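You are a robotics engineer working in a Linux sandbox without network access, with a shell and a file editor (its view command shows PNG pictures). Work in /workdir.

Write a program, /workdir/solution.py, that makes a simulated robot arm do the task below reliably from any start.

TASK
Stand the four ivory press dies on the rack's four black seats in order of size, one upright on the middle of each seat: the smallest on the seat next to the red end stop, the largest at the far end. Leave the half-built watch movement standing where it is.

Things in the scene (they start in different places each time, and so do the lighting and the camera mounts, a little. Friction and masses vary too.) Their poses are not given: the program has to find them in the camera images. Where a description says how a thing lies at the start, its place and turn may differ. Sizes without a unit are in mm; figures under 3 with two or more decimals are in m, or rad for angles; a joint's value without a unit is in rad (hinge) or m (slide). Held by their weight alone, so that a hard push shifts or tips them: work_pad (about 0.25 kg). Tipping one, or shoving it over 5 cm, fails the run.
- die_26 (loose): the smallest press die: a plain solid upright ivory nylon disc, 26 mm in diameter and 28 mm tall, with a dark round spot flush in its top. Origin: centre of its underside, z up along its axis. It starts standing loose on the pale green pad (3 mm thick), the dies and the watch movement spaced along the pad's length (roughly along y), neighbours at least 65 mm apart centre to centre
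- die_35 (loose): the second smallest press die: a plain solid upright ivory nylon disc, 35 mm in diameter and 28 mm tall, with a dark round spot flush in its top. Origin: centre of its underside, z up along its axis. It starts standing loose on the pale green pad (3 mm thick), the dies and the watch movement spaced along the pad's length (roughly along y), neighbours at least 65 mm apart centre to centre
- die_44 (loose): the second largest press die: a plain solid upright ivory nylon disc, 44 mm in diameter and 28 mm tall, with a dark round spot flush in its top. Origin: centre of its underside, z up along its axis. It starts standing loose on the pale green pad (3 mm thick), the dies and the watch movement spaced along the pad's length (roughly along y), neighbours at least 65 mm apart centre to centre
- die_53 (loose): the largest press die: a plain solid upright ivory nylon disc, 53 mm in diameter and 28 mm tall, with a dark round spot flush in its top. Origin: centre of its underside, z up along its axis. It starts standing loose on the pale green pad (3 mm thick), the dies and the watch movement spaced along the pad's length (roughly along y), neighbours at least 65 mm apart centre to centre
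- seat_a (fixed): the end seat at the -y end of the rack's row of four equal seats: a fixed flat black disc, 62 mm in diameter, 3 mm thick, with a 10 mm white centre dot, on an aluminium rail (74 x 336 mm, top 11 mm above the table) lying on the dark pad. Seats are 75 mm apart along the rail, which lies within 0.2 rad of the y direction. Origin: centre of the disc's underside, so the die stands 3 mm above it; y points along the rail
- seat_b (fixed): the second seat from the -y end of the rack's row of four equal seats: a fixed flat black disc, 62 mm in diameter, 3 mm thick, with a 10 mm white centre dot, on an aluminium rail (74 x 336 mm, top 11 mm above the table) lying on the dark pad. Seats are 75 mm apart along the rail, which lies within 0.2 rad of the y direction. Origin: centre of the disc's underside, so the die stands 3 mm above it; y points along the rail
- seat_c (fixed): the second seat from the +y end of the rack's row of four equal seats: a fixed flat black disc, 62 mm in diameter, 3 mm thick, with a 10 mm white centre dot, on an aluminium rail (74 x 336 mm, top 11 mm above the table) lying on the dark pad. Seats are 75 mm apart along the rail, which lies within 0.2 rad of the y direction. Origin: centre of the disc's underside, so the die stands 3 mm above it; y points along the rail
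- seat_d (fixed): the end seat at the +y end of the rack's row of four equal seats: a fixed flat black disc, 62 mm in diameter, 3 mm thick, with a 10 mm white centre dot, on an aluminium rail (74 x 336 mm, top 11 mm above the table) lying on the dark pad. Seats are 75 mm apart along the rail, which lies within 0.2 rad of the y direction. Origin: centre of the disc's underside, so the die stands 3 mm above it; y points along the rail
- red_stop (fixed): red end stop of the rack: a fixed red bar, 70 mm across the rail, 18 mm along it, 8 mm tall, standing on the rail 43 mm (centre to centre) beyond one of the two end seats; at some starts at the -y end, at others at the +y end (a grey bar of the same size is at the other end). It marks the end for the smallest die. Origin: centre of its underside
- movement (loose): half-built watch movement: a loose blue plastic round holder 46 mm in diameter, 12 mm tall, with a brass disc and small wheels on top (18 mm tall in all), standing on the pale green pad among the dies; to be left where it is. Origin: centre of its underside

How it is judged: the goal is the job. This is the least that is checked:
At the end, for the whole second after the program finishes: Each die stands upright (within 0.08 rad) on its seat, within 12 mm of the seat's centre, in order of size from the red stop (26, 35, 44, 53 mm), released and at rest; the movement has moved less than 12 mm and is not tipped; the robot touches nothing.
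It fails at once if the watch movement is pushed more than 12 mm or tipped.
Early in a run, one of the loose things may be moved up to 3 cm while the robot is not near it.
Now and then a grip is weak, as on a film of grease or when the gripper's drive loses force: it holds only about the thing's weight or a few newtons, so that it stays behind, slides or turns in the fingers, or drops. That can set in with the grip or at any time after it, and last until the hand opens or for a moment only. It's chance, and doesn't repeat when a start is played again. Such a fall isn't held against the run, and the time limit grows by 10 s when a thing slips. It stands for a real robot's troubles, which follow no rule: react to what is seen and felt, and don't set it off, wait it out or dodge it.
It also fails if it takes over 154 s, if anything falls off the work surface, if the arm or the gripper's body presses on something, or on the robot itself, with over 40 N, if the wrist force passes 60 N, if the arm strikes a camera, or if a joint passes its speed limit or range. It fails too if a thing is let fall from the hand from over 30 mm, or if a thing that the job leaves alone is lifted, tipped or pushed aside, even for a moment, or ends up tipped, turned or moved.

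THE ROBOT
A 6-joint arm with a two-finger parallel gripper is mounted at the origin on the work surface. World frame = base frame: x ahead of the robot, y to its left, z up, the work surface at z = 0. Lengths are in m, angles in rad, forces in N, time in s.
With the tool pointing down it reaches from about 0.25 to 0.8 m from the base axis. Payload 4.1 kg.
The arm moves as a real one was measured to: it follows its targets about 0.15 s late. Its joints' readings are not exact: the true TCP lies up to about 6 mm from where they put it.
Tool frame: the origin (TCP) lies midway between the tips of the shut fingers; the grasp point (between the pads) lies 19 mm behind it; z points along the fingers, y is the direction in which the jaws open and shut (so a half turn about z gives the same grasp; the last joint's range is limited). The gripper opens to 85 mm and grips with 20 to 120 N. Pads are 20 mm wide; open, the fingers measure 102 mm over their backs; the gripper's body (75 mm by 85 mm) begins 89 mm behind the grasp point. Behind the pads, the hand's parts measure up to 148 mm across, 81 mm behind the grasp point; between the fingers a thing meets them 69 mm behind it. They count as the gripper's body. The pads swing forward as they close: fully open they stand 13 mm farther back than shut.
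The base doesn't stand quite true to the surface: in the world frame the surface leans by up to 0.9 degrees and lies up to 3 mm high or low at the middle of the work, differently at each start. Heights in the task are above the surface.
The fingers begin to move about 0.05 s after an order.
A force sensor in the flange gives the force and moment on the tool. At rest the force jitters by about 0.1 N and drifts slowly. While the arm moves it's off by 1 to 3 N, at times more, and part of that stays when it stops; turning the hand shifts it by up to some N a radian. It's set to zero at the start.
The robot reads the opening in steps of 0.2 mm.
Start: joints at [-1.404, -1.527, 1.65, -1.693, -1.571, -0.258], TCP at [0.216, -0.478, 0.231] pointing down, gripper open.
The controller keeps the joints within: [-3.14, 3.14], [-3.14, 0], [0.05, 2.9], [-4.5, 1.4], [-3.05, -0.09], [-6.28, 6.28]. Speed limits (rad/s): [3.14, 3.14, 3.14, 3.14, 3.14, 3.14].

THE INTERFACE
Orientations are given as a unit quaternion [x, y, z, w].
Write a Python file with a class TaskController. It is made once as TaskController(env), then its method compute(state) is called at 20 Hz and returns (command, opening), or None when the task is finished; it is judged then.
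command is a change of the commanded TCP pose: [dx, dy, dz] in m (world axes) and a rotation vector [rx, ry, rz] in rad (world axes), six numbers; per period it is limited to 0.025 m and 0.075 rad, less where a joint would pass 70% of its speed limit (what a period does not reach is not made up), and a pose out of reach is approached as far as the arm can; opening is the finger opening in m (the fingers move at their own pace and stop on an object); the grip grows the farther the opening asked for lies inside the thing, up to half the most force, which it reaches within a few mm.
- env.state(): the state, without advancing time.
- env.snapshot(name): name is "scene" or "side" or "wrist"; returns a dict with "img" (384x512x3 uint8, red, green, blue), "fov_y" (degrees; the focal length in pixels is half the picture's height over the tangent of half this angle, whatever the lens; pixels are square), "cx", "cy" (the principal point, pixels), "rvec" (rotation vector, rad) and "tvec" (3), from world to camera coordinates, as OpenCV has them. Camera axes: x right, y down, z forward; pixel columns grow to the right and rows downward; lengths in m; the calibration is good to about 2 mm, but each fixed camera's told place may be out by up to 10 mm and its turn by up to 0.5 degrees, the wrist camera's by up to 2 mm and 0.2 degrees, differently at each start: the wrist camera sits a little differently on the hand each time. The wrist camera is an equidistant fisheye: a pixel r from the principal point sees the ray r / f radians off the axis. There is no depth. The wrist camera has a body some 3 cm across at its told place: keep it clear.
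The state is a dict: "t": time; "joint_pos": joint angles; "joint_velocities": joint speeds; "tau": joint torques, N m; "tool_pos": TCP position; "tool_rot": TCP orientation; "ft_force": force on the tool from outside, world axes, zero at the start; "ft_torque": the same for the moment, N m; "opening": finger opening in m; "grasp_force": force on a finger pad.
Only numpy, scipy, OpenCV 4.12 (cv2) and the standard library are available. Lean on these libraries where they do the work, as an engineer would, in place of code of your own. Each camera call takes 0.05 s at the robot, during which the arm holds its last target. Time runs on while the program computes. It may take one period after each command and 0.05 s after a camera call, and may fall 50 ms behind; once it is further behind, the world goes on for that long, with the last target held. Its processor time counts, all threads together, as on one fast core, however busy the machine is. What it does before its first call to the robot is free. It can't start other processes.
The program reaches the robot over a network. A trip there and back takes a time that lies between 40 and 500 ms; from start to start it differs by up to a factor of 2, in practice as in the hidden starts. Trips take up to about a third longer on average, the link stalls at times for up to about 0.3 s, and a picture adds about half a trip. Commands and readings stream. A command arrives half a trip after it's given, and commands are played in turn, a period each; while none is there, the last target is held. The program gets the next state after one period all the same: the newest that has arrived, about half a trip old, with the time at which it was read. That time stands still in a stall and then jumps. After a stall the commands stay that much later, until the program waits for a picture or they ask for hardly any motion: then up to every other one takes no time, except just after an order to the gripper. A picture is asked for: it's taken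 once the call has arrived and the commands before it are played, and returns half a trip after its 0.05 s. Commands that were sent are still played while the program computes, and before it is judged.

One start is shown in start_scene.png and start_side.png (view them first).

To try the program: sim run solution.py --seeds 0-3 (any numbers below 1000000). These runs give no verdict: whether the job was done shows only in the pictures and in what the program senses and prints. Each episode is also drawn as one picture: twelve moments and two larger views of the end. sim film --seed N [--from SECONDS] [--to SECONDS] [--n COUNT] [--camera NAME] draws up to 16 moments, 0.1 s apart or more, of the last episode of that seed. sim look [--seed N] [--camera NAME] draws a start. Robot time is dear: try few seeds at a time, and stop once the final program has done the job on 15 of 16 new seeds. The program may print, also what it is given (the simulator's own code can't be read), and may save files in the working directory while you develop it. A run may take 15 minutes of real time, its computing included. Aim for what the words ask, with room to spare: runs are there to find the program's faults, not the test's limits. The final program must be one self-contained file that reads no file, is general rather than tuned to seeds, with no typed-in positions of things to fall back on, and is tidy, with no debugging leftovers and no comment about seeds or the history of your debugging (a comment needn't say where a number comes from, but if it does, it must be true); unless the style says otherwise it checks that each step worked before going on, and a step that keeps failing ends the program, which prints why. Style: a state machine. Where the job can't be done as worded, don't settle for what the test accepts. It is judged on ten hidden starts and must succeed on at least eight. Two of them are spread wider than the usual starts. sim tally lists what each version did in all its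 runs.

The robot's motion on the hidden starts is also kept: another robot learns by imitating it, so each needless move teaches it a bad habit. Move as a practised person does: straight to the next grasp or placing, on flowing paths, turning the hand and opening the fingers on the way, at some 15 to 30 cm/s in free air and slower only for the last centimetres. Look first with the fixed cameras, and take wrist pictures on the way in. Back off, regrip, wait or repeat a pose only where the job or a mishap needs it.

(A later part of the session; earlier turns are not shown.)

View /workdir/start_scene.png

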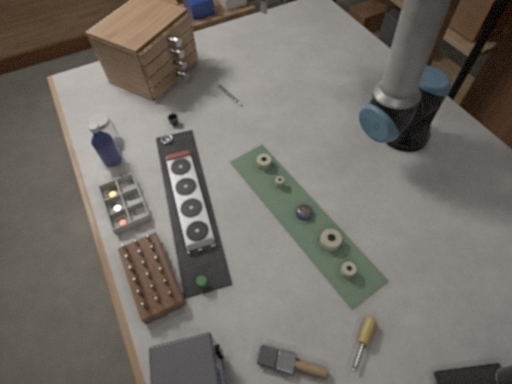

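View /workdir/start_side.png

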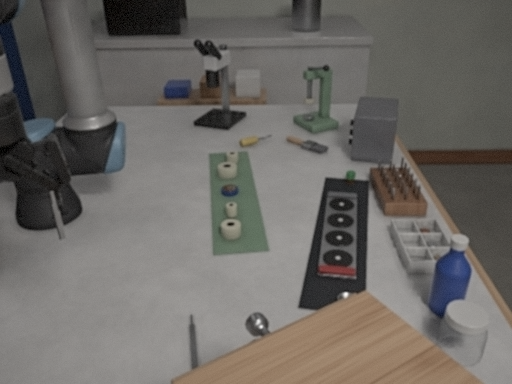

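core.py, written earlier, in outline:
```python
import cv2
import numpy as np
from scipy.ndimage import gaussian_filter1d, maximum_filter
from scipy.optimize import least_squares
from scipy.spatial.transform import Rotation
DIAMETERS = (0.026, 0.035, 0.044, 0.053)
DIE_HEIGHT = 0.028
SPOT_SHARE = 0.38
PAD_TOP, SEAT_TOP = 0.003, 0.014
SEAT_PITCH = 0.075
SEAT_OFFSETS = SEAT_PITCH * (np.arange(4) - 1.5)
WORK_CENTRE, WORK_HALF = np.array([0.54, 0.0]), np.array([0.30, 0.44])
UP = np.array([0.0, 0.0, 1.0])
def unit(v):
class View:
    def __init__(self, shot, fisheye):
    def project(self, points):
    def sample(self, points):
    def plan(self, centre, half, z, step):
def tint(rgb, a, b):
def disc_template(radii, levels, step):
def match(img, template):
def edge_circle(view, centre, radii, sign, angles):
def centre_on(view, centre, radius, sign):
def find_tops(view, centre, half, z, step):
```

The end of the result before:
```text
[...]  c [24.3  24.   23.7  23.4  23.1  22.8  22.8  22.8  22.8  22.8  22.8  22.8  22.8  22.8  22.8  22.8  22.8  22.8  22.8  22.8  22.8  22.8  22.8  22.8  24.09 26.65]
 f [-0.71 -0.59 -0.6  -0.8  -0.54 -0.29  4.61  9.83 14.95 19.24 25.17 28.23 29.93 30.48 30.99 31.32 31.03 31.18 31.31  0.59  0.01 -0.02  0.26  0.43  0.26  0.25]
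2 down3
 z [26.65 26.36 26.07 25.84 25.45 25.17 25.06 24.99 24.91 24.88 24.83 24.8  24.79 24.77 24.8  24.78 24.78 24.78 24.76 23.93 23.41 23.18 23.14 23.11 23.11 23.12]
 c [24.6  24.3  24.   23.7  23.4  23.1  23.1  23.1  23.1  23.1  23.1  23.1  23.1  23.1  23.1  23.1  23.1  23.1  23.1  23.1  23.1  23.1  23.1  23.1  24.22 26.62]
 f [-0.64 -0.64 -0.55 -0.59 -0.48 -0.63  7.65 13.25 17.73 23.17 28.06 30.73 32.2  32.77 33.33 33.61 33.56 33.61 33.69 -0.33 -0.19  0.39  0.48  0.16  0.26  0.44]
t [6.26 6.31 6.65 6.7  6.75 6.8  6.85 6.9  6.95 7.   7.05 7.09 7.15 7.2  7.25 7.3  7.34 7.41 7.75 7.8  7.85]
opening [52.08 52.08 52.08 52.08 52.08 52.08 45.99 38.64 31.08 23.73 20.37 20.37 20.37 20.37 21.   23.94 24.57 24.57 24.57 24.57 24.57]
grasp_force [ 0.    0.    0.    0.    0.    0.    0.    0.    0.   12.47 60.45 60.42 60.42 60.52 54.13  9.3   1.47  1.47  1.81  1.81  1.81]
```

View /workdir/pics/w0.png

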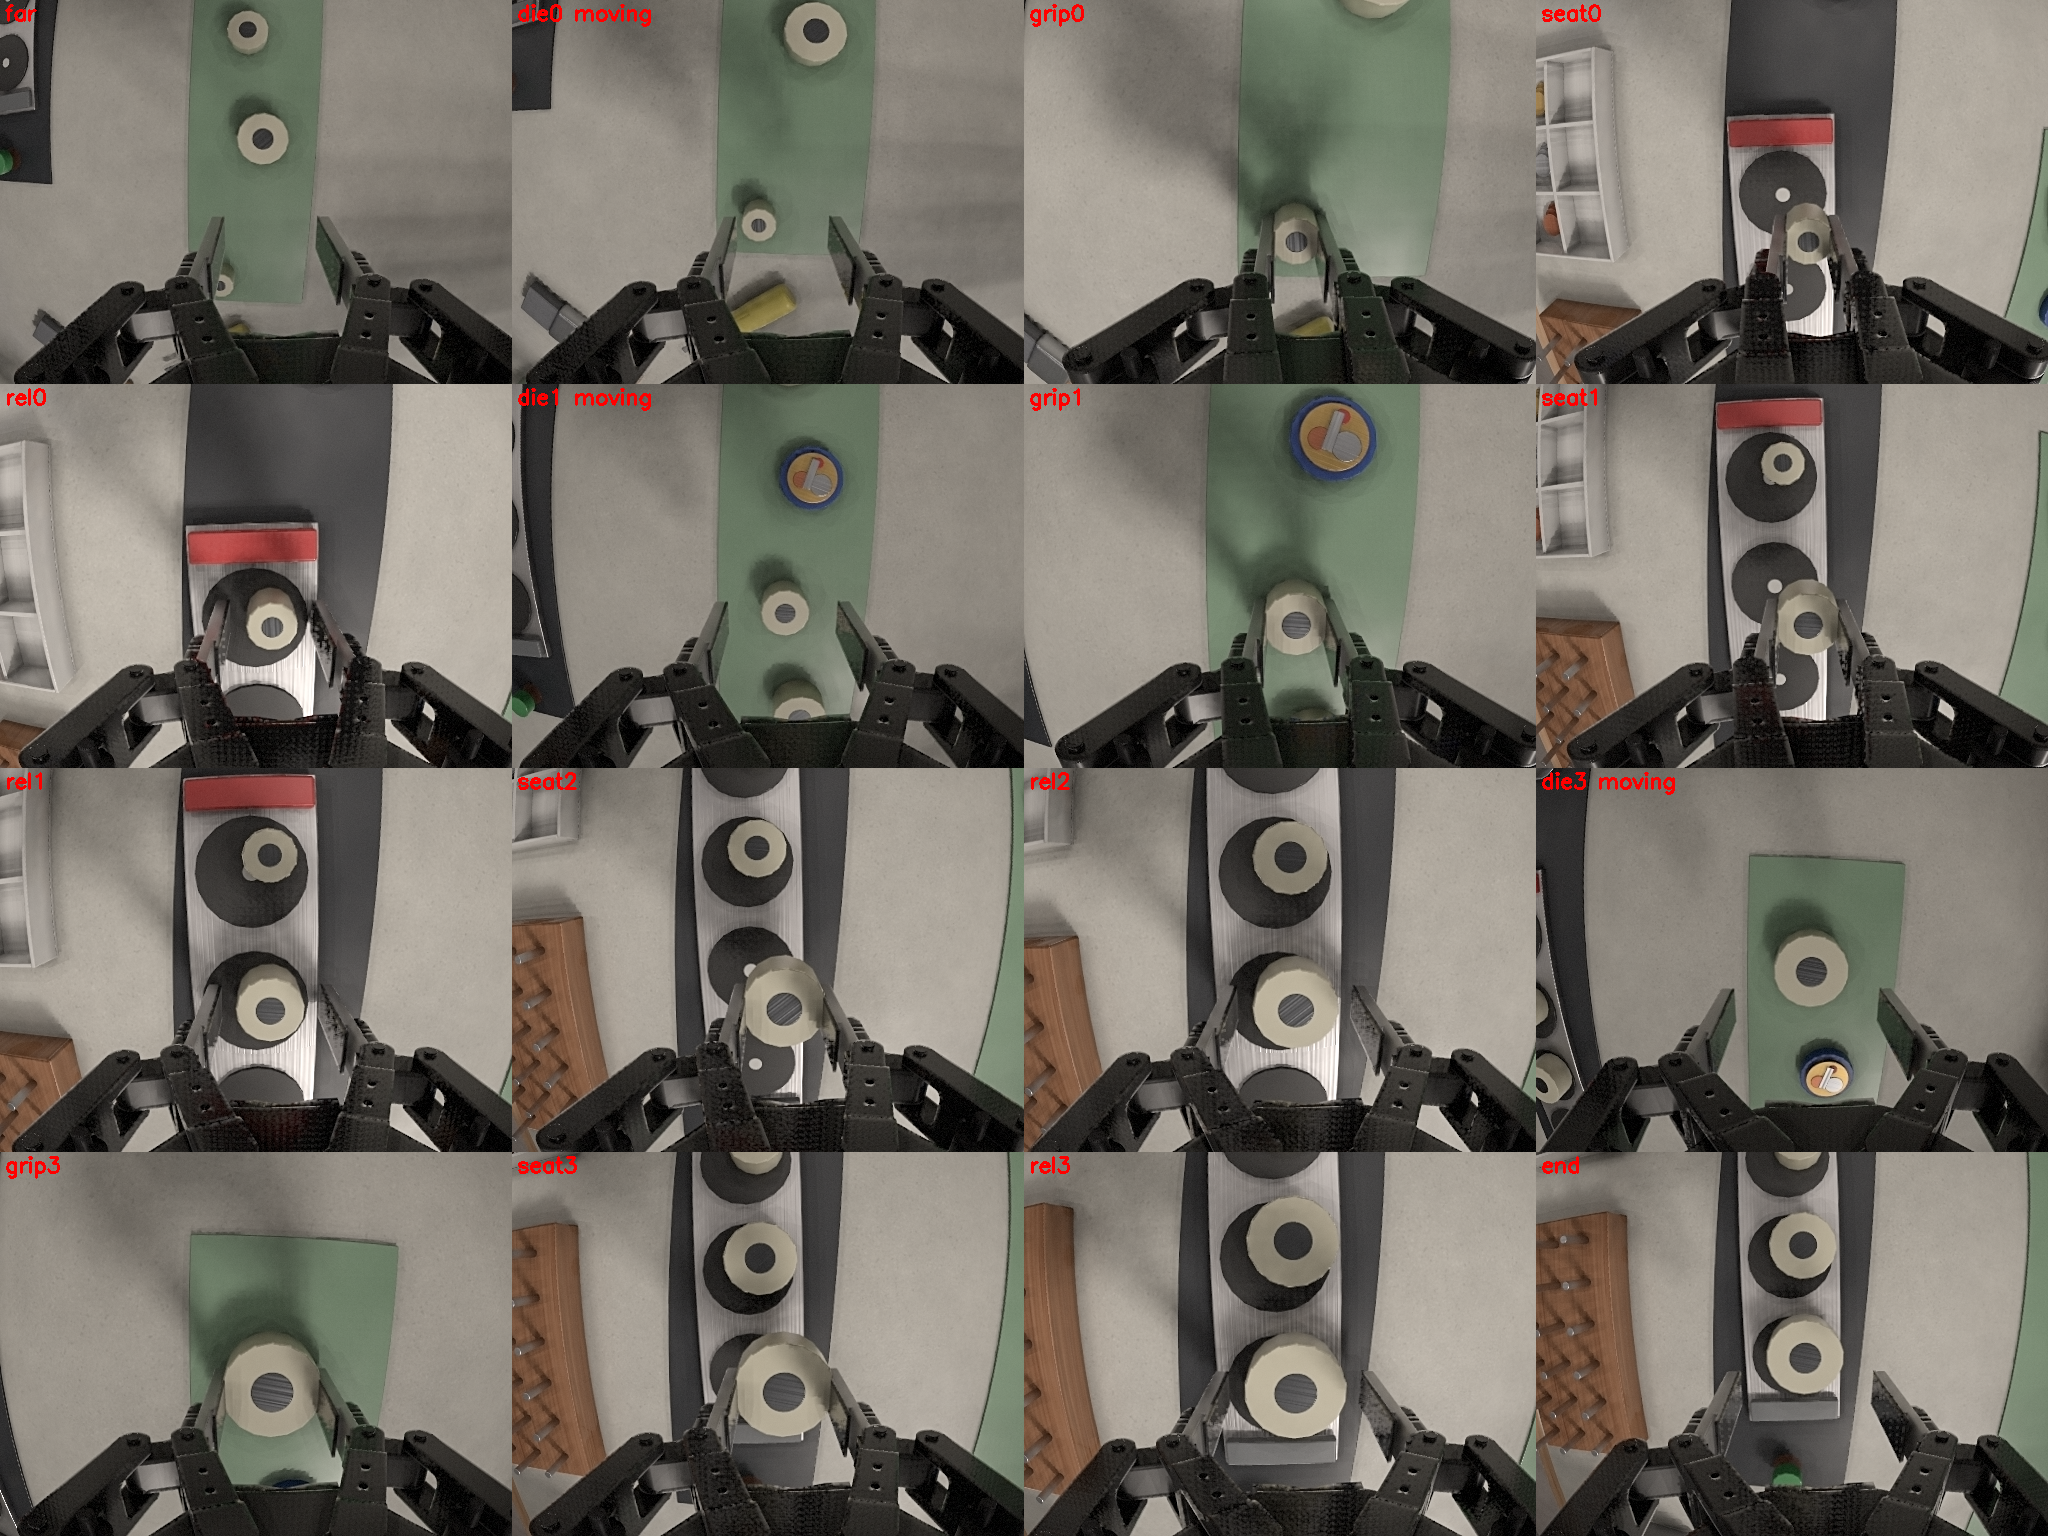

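```bash
cd /workdir; cat > t4.py <<'E'
from core import *
import pickle,glob,time
np.set_printoptions(precision=2,suppress=True,linewidth=220)
for n,f in enumerate(sorted(glob.glob('data/q_*'))):
    log,pics=pickle.load(open(f,'rb'))
    P={p[1]:p for p in pics if p[0]=='wrist'}
    for i in range(4):
        a,b=P['pre%d'%i][3],P['down%d'%i][3]
        g=np.array([l[0]['grasp_force'] for l in log[a+10:b]])
        if g.min()<40:
            print(n,i);print(' g',g[::3]);print(' o',np.array([l[0]['opening'] for l in log[a+10:b]])[::3]*1e3)
    for i in range(4):
        D=DIAMETERS[i];c0=P['pre%d'%i][4];rays=[]
        for tag in('die%d moving','die%d','pre%d','grip%d'):
            v=View(P[tag%i][2],True)
            o=find_tops(v,c0[:2],.045,.031,.001)
            if not o: print('none');continue
            o=max(o,key=lambda a:a[1]);h=v.origin[2]-.031
            z=v.origin[2]-h*D/o[5];zs=v.origin[2]-h*D*.4/o[3]
            rays.append((v.origin,unit(o[0]-v.origin)))
            print(n,tag%i,o[0][:2]*1e3,'camz %.1f score %.2f rim z %.1f spot z %.1f ratio %.3f'%(v.origin[2]*1e3,o[1],z*1e3,zs*1e3,o[3]/o[5]),np.array(o[4:])[[0,2]]*1e3,np.array(o[7:]))
        A=[np.eye(3)-np.outer(d,d) for o,d in rays[1:3]]
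        print('   tri',np.linalg.solve(sum(A),sum(a@o for a,(o,d) in zip(A,rays[1:3])))*1e3)
    if n==0:
        k=P['far'][3];print(np.c_[[l[1]*1e3 for l in log[k-10:k+45]],[l[0]['tool_pos']*1e3 for l in log[k-10:k+45]],[l[0]['t'] for l in log[k-10:k+45]],[l[0]['ft_force'] for l in log[k-10:k+45]]])
E
python3 t4.py
```

View /workdir/pics/w1.png

```text
0 die0 moving [445.44 329.67] camz 278.6 score 0.88 rim z 27.0 spot z 52.1 ratio 0.444 [0.09 0.14] [0.06 0.01 1.1 ]
0 die0 [445.41 329.24] camz 268.9 score 0.88 rim z 27.7 spot z 52.8 ratio 0.446 [0.09 0.14] [0.06 0.01 1.1 ]
0 pre0 [445.1  330.15] camz 200.0 score 0.82 rim z 29.2 spot z 51.8 ratio 0.461 [0.14 0.13] [0.06 0.01 1.15]
0 grip0 [445.63 330.2 ] camz 200.6 score 0.53 rim z 28.8 spot z 52.2 ratio 0.463 [0.12 0.65] [0.07 0.01 0.49]
   tri [445.35 326.72  38.96]
0 die1 moving [415.41  97.52] camz 269.0 score 0.87 rim z 27.3 spot z 49.6 ratio 0.441 [0.09 0.11] [0.06 0.01 1.12]
0 die1 [416.    97.34] camz 268.9 score 0.89 rim z 28.9 spot z 48.4 ratio 0.435 [0.08 0.14] [0.07 0.01 1.1 ]
0 pre1 [415.87  97.68] camz 200.0 score 0.83 rim z 29.5 spot z 47.6 ratio 0.447 [0.11 0.13] [0.06 0.01 1.11]
0 grip1 [416.35  97.59] camz 200.5 score 0.63 rim z 30.6 spot z 48.3 ratio 0.447 [0.12 0.86] [0.07 0.01 0.58]
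   tri [415.97  96.3   34.23]
0 die2 moving [402.88 190.84] camz 269.1 score 0.86 rim z 30.3 spot z 46.6 ratio 0.429 [0.11 0.11] [0.07 0.01 1.11]
0 die2 [403.49 190.64] camz 268.9 score 0.89 rim z 30.4 spot z 45.3 ratio 0.427 [0.12 0.13] [0.07 0.01 1.1 ]
0 pre2 [403.2  191.17] camz 200.1 score 0.81 rim z 32.3 spot z 45.2 ratio 0.433 [0.12 0.14] [0.06 0.01 1.11]
0 grip2 [403.86 191.17] camz 200.5 score 0.65 rim z 33.1 spot z 44.2 ratio 0.429 [0.19 0.33] [0.07 0.01 0.65]
   tri [403.41 188.88  36.43]
0 die3 moving [410.6  -95.87] camz 269.3 score 0.90 rim z 30.2 spot z 43.0 ratio 0.423 [0.08 0.09] [0.07 0.01 1.09]
0 die3 [411.   -95.61] camz 268.9 score 0.91 rim z 30.0 spot z 42.8 ratio 0.423 [0.09 0.13] [0.07 0.01 1.1 ]
0 pre3 [410.83 -95.53] camz 200.0 score 0.86 rim z 31.1 spot z 42.4 ratio 0.429 [0.07 0.09] [0.07 0.01 1.09]
0 grip3 [411.47 -96.  ] camz 200.8 score 0.75 rim z 31.9 spot z 42.2 ratio 0.426 [0.09 0.22] [0.07 0.01 0.8 ]
   tri [410.93 -96.14  32.54]
[[384.04 165.44 150.66 361.01  73.79 162.23   2.79   2.85  -0.49  -1.36]
 [387.49 178.69 149.   364.45  87.01 160.61   2.84   2.14  -1.37   0.11]
 [390.83 191.52 147.39 367.33  98.05 159.26   2.88   2.46  -2.55   0.29]
 [393.83 203.02 145.96 370.79 111.3  157.65   2.93   2.64  -0.26   0.18]
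 [396.46 213.12 144.69 374.79 126.72 155.73   2.99   2.1   -3.06   0.2 ]
 [398.72 221.81 143.61 378.24 139.98 154.1    3.04   2.03  -1.19   1.43]
 [400.62 229.1  142.7  381.66 153.23 152.44   3.09   2.76   1.18   0.56]
 [402.16 235.02 141.96 384.49 164.21 151.07   3.13   2.16  -0.92  -0.16]
 [403.32 239.47 141.4  388.37 179.23 149.2    3.19   2.43  -1.82   0.45]
 [404.15 242.67 141.   390.94 189.35 147.94   3.23   3.39  -1.56  -0.96]
 [404.48 243.54 140.35 394.2  202.34 146.23   3.29   3.01  -0.83  -0.58]
 [405.19 245.42 138.94 403.72 240.99 141.22   3.62   2.43  -1.19  -0.9 ]
 [406.27 248.32 136.76 403.86 241.61 141.13   3.66   2.51  -1.33  -0.65]
 [407.74 252.23 133.83 404.03 242.18 141.03   3.72   2.45  -1.02  -0.4 ]
 [409.59 257.16 130.13 404.13 242.52 140.97   3.77   2.53  -1.48  -0.04]
 [411.82 263.11 125.67 404.37 243.1  140.69   3.83   2.65  -1.78   0.12]
 [414.43 270.07 120.45 404.79 244.22 139.84   3.88   2.86  -1.5    0.25]
 [417.42 278.04 114.47 405.42 245.71 138.78   3.92   2.61  -1.46  -0.5 ]
 [420.77 286.97 107.77 406.63 248.89 136.47   3.98   2.26  -1.91   0.27]
 [423.95 295.46 101.41 408.08 252.64 133.67   4.03   1.97  -0.84   0.51]
 [426.75 302.93  95.8  409.7  256.95 130.43   4.08   2.96  -2.12   1.  ]
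 [429.17 309.39  90.96 411.6  261.88 126.76   4.12   2.4   -3.25   0.09]
 [431.21 314.83  86.88 413.5  266.81 123.09   4.17   2.05  -3.43   0.43]
 [432.87 319.26  83.56 416.66 275.04 117.     4.22   2.8   -3.     0.86]
 [434.15 322.67  81.   419.14 281.5  112.15   4.27   2.9   -2.33   0.65]
 [434.15 322.67  81.   422.55 290.66 105.25   4.33   1.78  -0.95  -0.04]
 [434.15 322.67  81.   433.31 320.61  82.35   4.62   2.86  -1.2   -0.45]
 [434.15 322.67  81.   433.69 321.61  81.66   4.67   2.49  -1.19  -0.55]
 [434.15 322.67  81.   433.89 322.12  81.29   4.72   2.82  -0.97  -0.13]
 [434.15 322.67  81.   434.02 322.41  81.13   4.78   2.36  -1.46  -0.01]
 [434.15 322.67  81.   434.09 322.5   81.09   4.82   2.56  -1.14  -0.25]
 [434.15 322.67  81.   434.14 322.58  81.04   4.88   2.51  -1.36  -0.15]
 [434.15 322.67  81.   434.15 322.63  81.05   4.92   2.45  -1.33  -0.21]
 [434.48 322.86  79.91 434.18 322.62  81.02   4.97   2.5   -1.32  -0.39]
 [435.18 323.27  77.55 434.19 322.66  81.05   5.28   2.39  -1.25  -0.11]
 [436.25 323.89  73.91 434.17 322.64  81.01   5.33   2.64  -1.22  -0.15]
 [437.7  324.74  69.01 434.2  322.65  81.02   5.38   2.49  -1.04  -0.15]
 [439.3  325.67  63.63 434.2  322.69  80.95   5.42   2.34  -1.37  -0.01]
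 [440.84 326.58  58.23 434.34 322.74  80.69   5.46   2.05  -1.7    0.38]
 [442.22 327.38  52.77 434.74 323.01  79.42   5.52   1.86  -1.89   1.11]
 [443.4  328.07  47.25 435.44 323.38  77.22   5.57   1.94  -1.79   1.07]
 [444.34 328.62  41.67 436.65 324.08  73.43   5.62   1.94  -0.8    0.61]
 [445.   329.01  36.03 437.9  324.82  69.14   5.67   3.28  -1.12   1.05]
 [445.35 329.21  30.36 439.05 325.48  65.15   5.72   3.04  -2.12   0.83]
 [445.41 329.24  24.67 440.65 326.42  59.14   5.78   2.76  -1.94   0.54]
 [445.41 329.24  19.49 441.94 327.16  53.8    5.83   3.01  -1.88   0.43]
 [445.41 329.24  15.65 442.68 327.62  50.14   5.86   2.81  -1.55   0.16]
 [445.41 329.24  13.15 443.92 328.35  42.94   5.92   3.51  -1.03   1.38]
 [445.41 329.24  12.   444.58 328.76  37.66   5.97   3.16  -1.49   0.94]
 [445.41 329.24  12.   444.99 328.93  33.16   6.02   2.56  -0.58   0.54]
 [445.41 329.24  12.   445.25 329.1   26.92   6.08   2.6   -0.26   0.19]
 [445.41 329.24  12.   445.28 329.15  22.84   6.12   2.38  -0.77  -0.33]
 [445.41 329.24  12.   445.31 329.15  18.77   6.17   2.03  -1.33   0.17]
 [445.41 329.24  12.   445.35 329.15  15.48   6.22   2.13  -1.94  -0.48]
 [445.41 329.24  12.   445.27 329.14  13.7    6.28   2.14  -1.05  -0.35]]
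1 0
 g [60.17 36.29  0.67  0.6   0.6   0.61  0.    0.    0.    0.    0.    0.    0.    0.    0.    0.    0.    0.    0.    0.    0.    0.    0.    0.    0.    0.    0.    0.    0.    0.    0.    0.    0.    0.    1.    5.85
 10.84]
 o [20.37 22.26 24.78 24.78 24.78 24.78 17.64 18.06 18.06 18.06 18.06 18.06 18.06 18.06 18.06 18.06 18.06 18.06 18.06 18.06 18.06 18.06 18.06 18.06 18.06 18.06 18.06 18.06 18.06 18.06 18.06 18.06 18.06 18.06 18.06 18.06
 18.06]
1 die0 moving [510.59 -44.85] camz 278.2 score 0.91 rim z 20.3 spot z 40.1 ratio 0.433 [0.09 0.09] [0.1  0.01 1.04]
1 die0 [510.49 -45.32] camz 268.9 score 0.92 rim z 23.0 spot z 39.5 ratio 0.429 [0.06 0.1 ] [0.1  0.01 1.03]
1 pre0 [510.81 -45.29] camz 200.0 score 0.88 rim z 23.5 spot z 41.9 ratio 0.447 [0.05 0.09] [0.1  0.02 1.08]
1 grip0 [510.56 -45.28] camz 199.9 score 0.77 rim z 26.7 spot z 42.4 ratio 0.440 [0.09 0.36] [0.1  0.02 0.83]
   tri [510.65 -45.32  31.04]
1 die1 moving [ 536.61 -200.9 ] camz 268.9 score 0.93 rim z 26.0 spot z 31.0 ratio 0.408 [0.12 0.13] [0.1  0.02 1.01]
1 die1 [ 536.73 -200.27] camz 268.9 score 0.94 rim z 24.4 spot z 33.1 ratio 0.415 [0.08 0.14] [0.1  0.01 1.01]
1 pre1 [ 536.95 -200.4 ] camz 200.2 score 0.90 rim z 24.9 spot z 35.8 ratio 0.427 [0.07 0.13] [0.1  0.01 1.01]
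1 grip1 [ 537.23 -200.75] camz 200.6 score 0.76 rim z 26.7 spot z 36.0 ratio 0.422 [0.09 0.26] [0.1  0.02 0.71]
   tri [ 536.81 -200.11   30.28]
1 die2 moving [ 514.66 -284.8 ] camz 269.2 score 0.94 rim z 25.3 spot z 33.8 ratio 0.414 [0.1  0.09] [0.11 0.02 1.  ]
1 die2 [ 514.72 -284.27] camz 268.9 score 0.94 rim z 25.3 spot z 35.3 ratio 0.417 [0.07 0.12] [0.11 0.02 1.  ]
1 pre2 [ 514.9  -284.54] camz 200.0 score 0.91 rim z 25.4 spot z 36.3 ratio 0.427 [0.06 0.13] [0.1  0.02 0.99]
1 grip2 [ 515.27 -284.98] camz 200.7 score 0.81 rim z 26.0 spot z 35.7 ratio 0.424 [0.06 0.22] [0.1  0.02 0.85]
   tri [ 514.76 -283.99   29.68]
1 die3 moving [486.61 111.69] camz 269.7 score 0.92 rim z 29.8 spot z 39.5 ratio 0.417 [0.09 0.19] [0.1  0.01 1.03]
1 die3 [487.54 111.57] camz 268.9 score 0.92 rim z 29.0 spot z 41.0 ratio 0.421 [0.06 0.14] [0.1  0.02 1.03]
1 pre3 [487.9  111.89] camz 200.0 score 0.85 rim z 29.9 spot z 41.1 ratio 0.428 [0.07 0.11] [0.09 0.02 1.05]
1 grip3 [488.34 111.85] camz 200.8 score 0.76 rim z 29.7 spot z 41.2 ratio 0.429 [0.06 0.19] [0.09 0.02 0.94]
   tri [487.78 111.11  32.8 ]
2 0
 g [60.42 54.13  1.47  1.81  1.8   1.81  0.    0.    0.    0.    0.    0.    0.    0.    0.    0.    0.    0.    0.    0.    0.    0.    0.    0.    0.    0.    0.    0.    0.    0.    0.    0.    0.    0.    0.    0.
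  3.65 15.17 22.62]
 o [20.37 21.   24.57 24.57 24.57 24.57 18.48 18.06 18.06 18.06 18.06 18.06 18.06 18.06 18.06 18.06 18.06 18.06 18.06 18.06 18.06 18.06 18.06 18.06 18.06 18.06 18.06 18.06 18.06 18.06 18.06 18.06 18.06 18.06 18.06 18.06
 18.06 18.06 18.06]
2 1
 g [60.29 60.39  1.43  1.43  1.36  0.99  0.    0.    0.    0.    0.    0.    0.    0.    0.    0.    0.    0.    0.    0.    0.    0.    0.    0.    0.    0.    0.    0.    0.    0.    0.    0.    0.    0.    8.11 20.12
 24.67]
 o [29.61 29.61 33.6  33.6  33.6  33.6  27.3  27.09 27.09 27.09 27.09 27.09 27.09 27.09 27.09 27.09 27.09 27.09 27.09 27.09 27.09 27.09 27.09 27.09 27.09 27.09 27.09 27.09 27.09 27.09 27.09 27.09 27.09 27.09 27.09 27.09
 27.09]
2 die0 moving [596.19 234.23] camz 278.5 score 0.90 rim z 19.5 spot z 43.0 ratio 0.440 [0.09 0.21] [0.1  0.01 1.06]
2 die0 [596.31 234.06] camz 268.9 score 0.89 rim z 20.1 spot z 44.0 ratio 0.443 [0.05 0.26] [0.1  0.01 1.02]
2 pre0 [596.59 234.37] camz 200.0 score 0.70 rim z 23.1 spot z 43.1 ratio 0.451 [0.06 0.17] [0.11 0.02 0.68]
2 grip0 [598.16 234.43] camz 199.9 score 0.55 rim z 38.9 spot z 44.7 ratio 0.415 [0.07 1.39] [0.11 0.01 0.44]
   tri [596.55 233.36  33.41]
2 die1 moving [570.03 -19.89] camz 268.4 score 0.90 rim z 25.2 spot z 37.2 ratio 0.421 [0.09 0.18] [0.1  0.01 0.94]
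2 die1 [569.89 -19.88] camz 268.9 score 0.91 rim z 26.1 spot z 37.5 ratio 0.420 [0.09 0.2 ] [0.1  0.01 1.09]
2 pre1 [570.12 -19.58] camz 200.0 score 0.81 rim z 26.4 spot z 37.8 ratio 0.428 [0.08 0.17] [0.1  0.02 0.88]
2 grip1 [571.72 -19.6 ] camz 199.9 score 0.70 rim z 27.6 spot z 38.1 ratio 0.426 [0.08 0.28] [0.1  0.02 0.68]
   tri [570.1  -20.51  33.25]
2 die2 moving [617.96 151.69] camz 268.6 score 0.92 rim z 25.1 spot z 39.0 ratio 0.424 [0.07 0.23] [0.1  0.01 1.06]
2 die2 [617.97 151.48] camz 268.9 score 0.91 rim z 26.6 spot z 39.2 ratio 0.422 [0.08 0.24] [0.1  0.02 0.98]
2 pre2 [618.31 151.75] camz 200.0 score 0.78 rim z 27.1 spot z 39.0 ratio 0.430 [0.06 0.21] [0.1  0.02 0.74]
2 grip2 [620.33 151.69] camz 200.6 score 0.69 rim z 29.3 spot z 39.0 ratio 0.424 [0.05 0.45] [0.11 0.02 0.56]
   tri [618.22 150.87  33.11]
2 die3 moving [594.61  68.62] camz 269.1 score 0.92 rim z 27.3 spot z 40.3 ratio 0.423 [0.08 0.18] [0.1  0.01 1.08]
2 die3 [594.58  68.39] camz 268.9 score 0.90 rim z 28.5 spot z 40.8 ratio 0.422 [0.06 0.14] [0.1  0.01 0.99]
2 pre3 [594.9   68.59] camz 200.0 score 0.80 rim z 29.3 spot z 39.4 ratio 0.425 [0.07 0.2 ] [0.1  0.02 0.77]
2 grip3 [597.1   68.44] camz 200.8 score 0.70 rim z 30.0 spot z 39.7 ratio 0.424 [0.08 0.35] [0.1  0.02 0.64]
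   tri [594.8   67.95  32.55]
```

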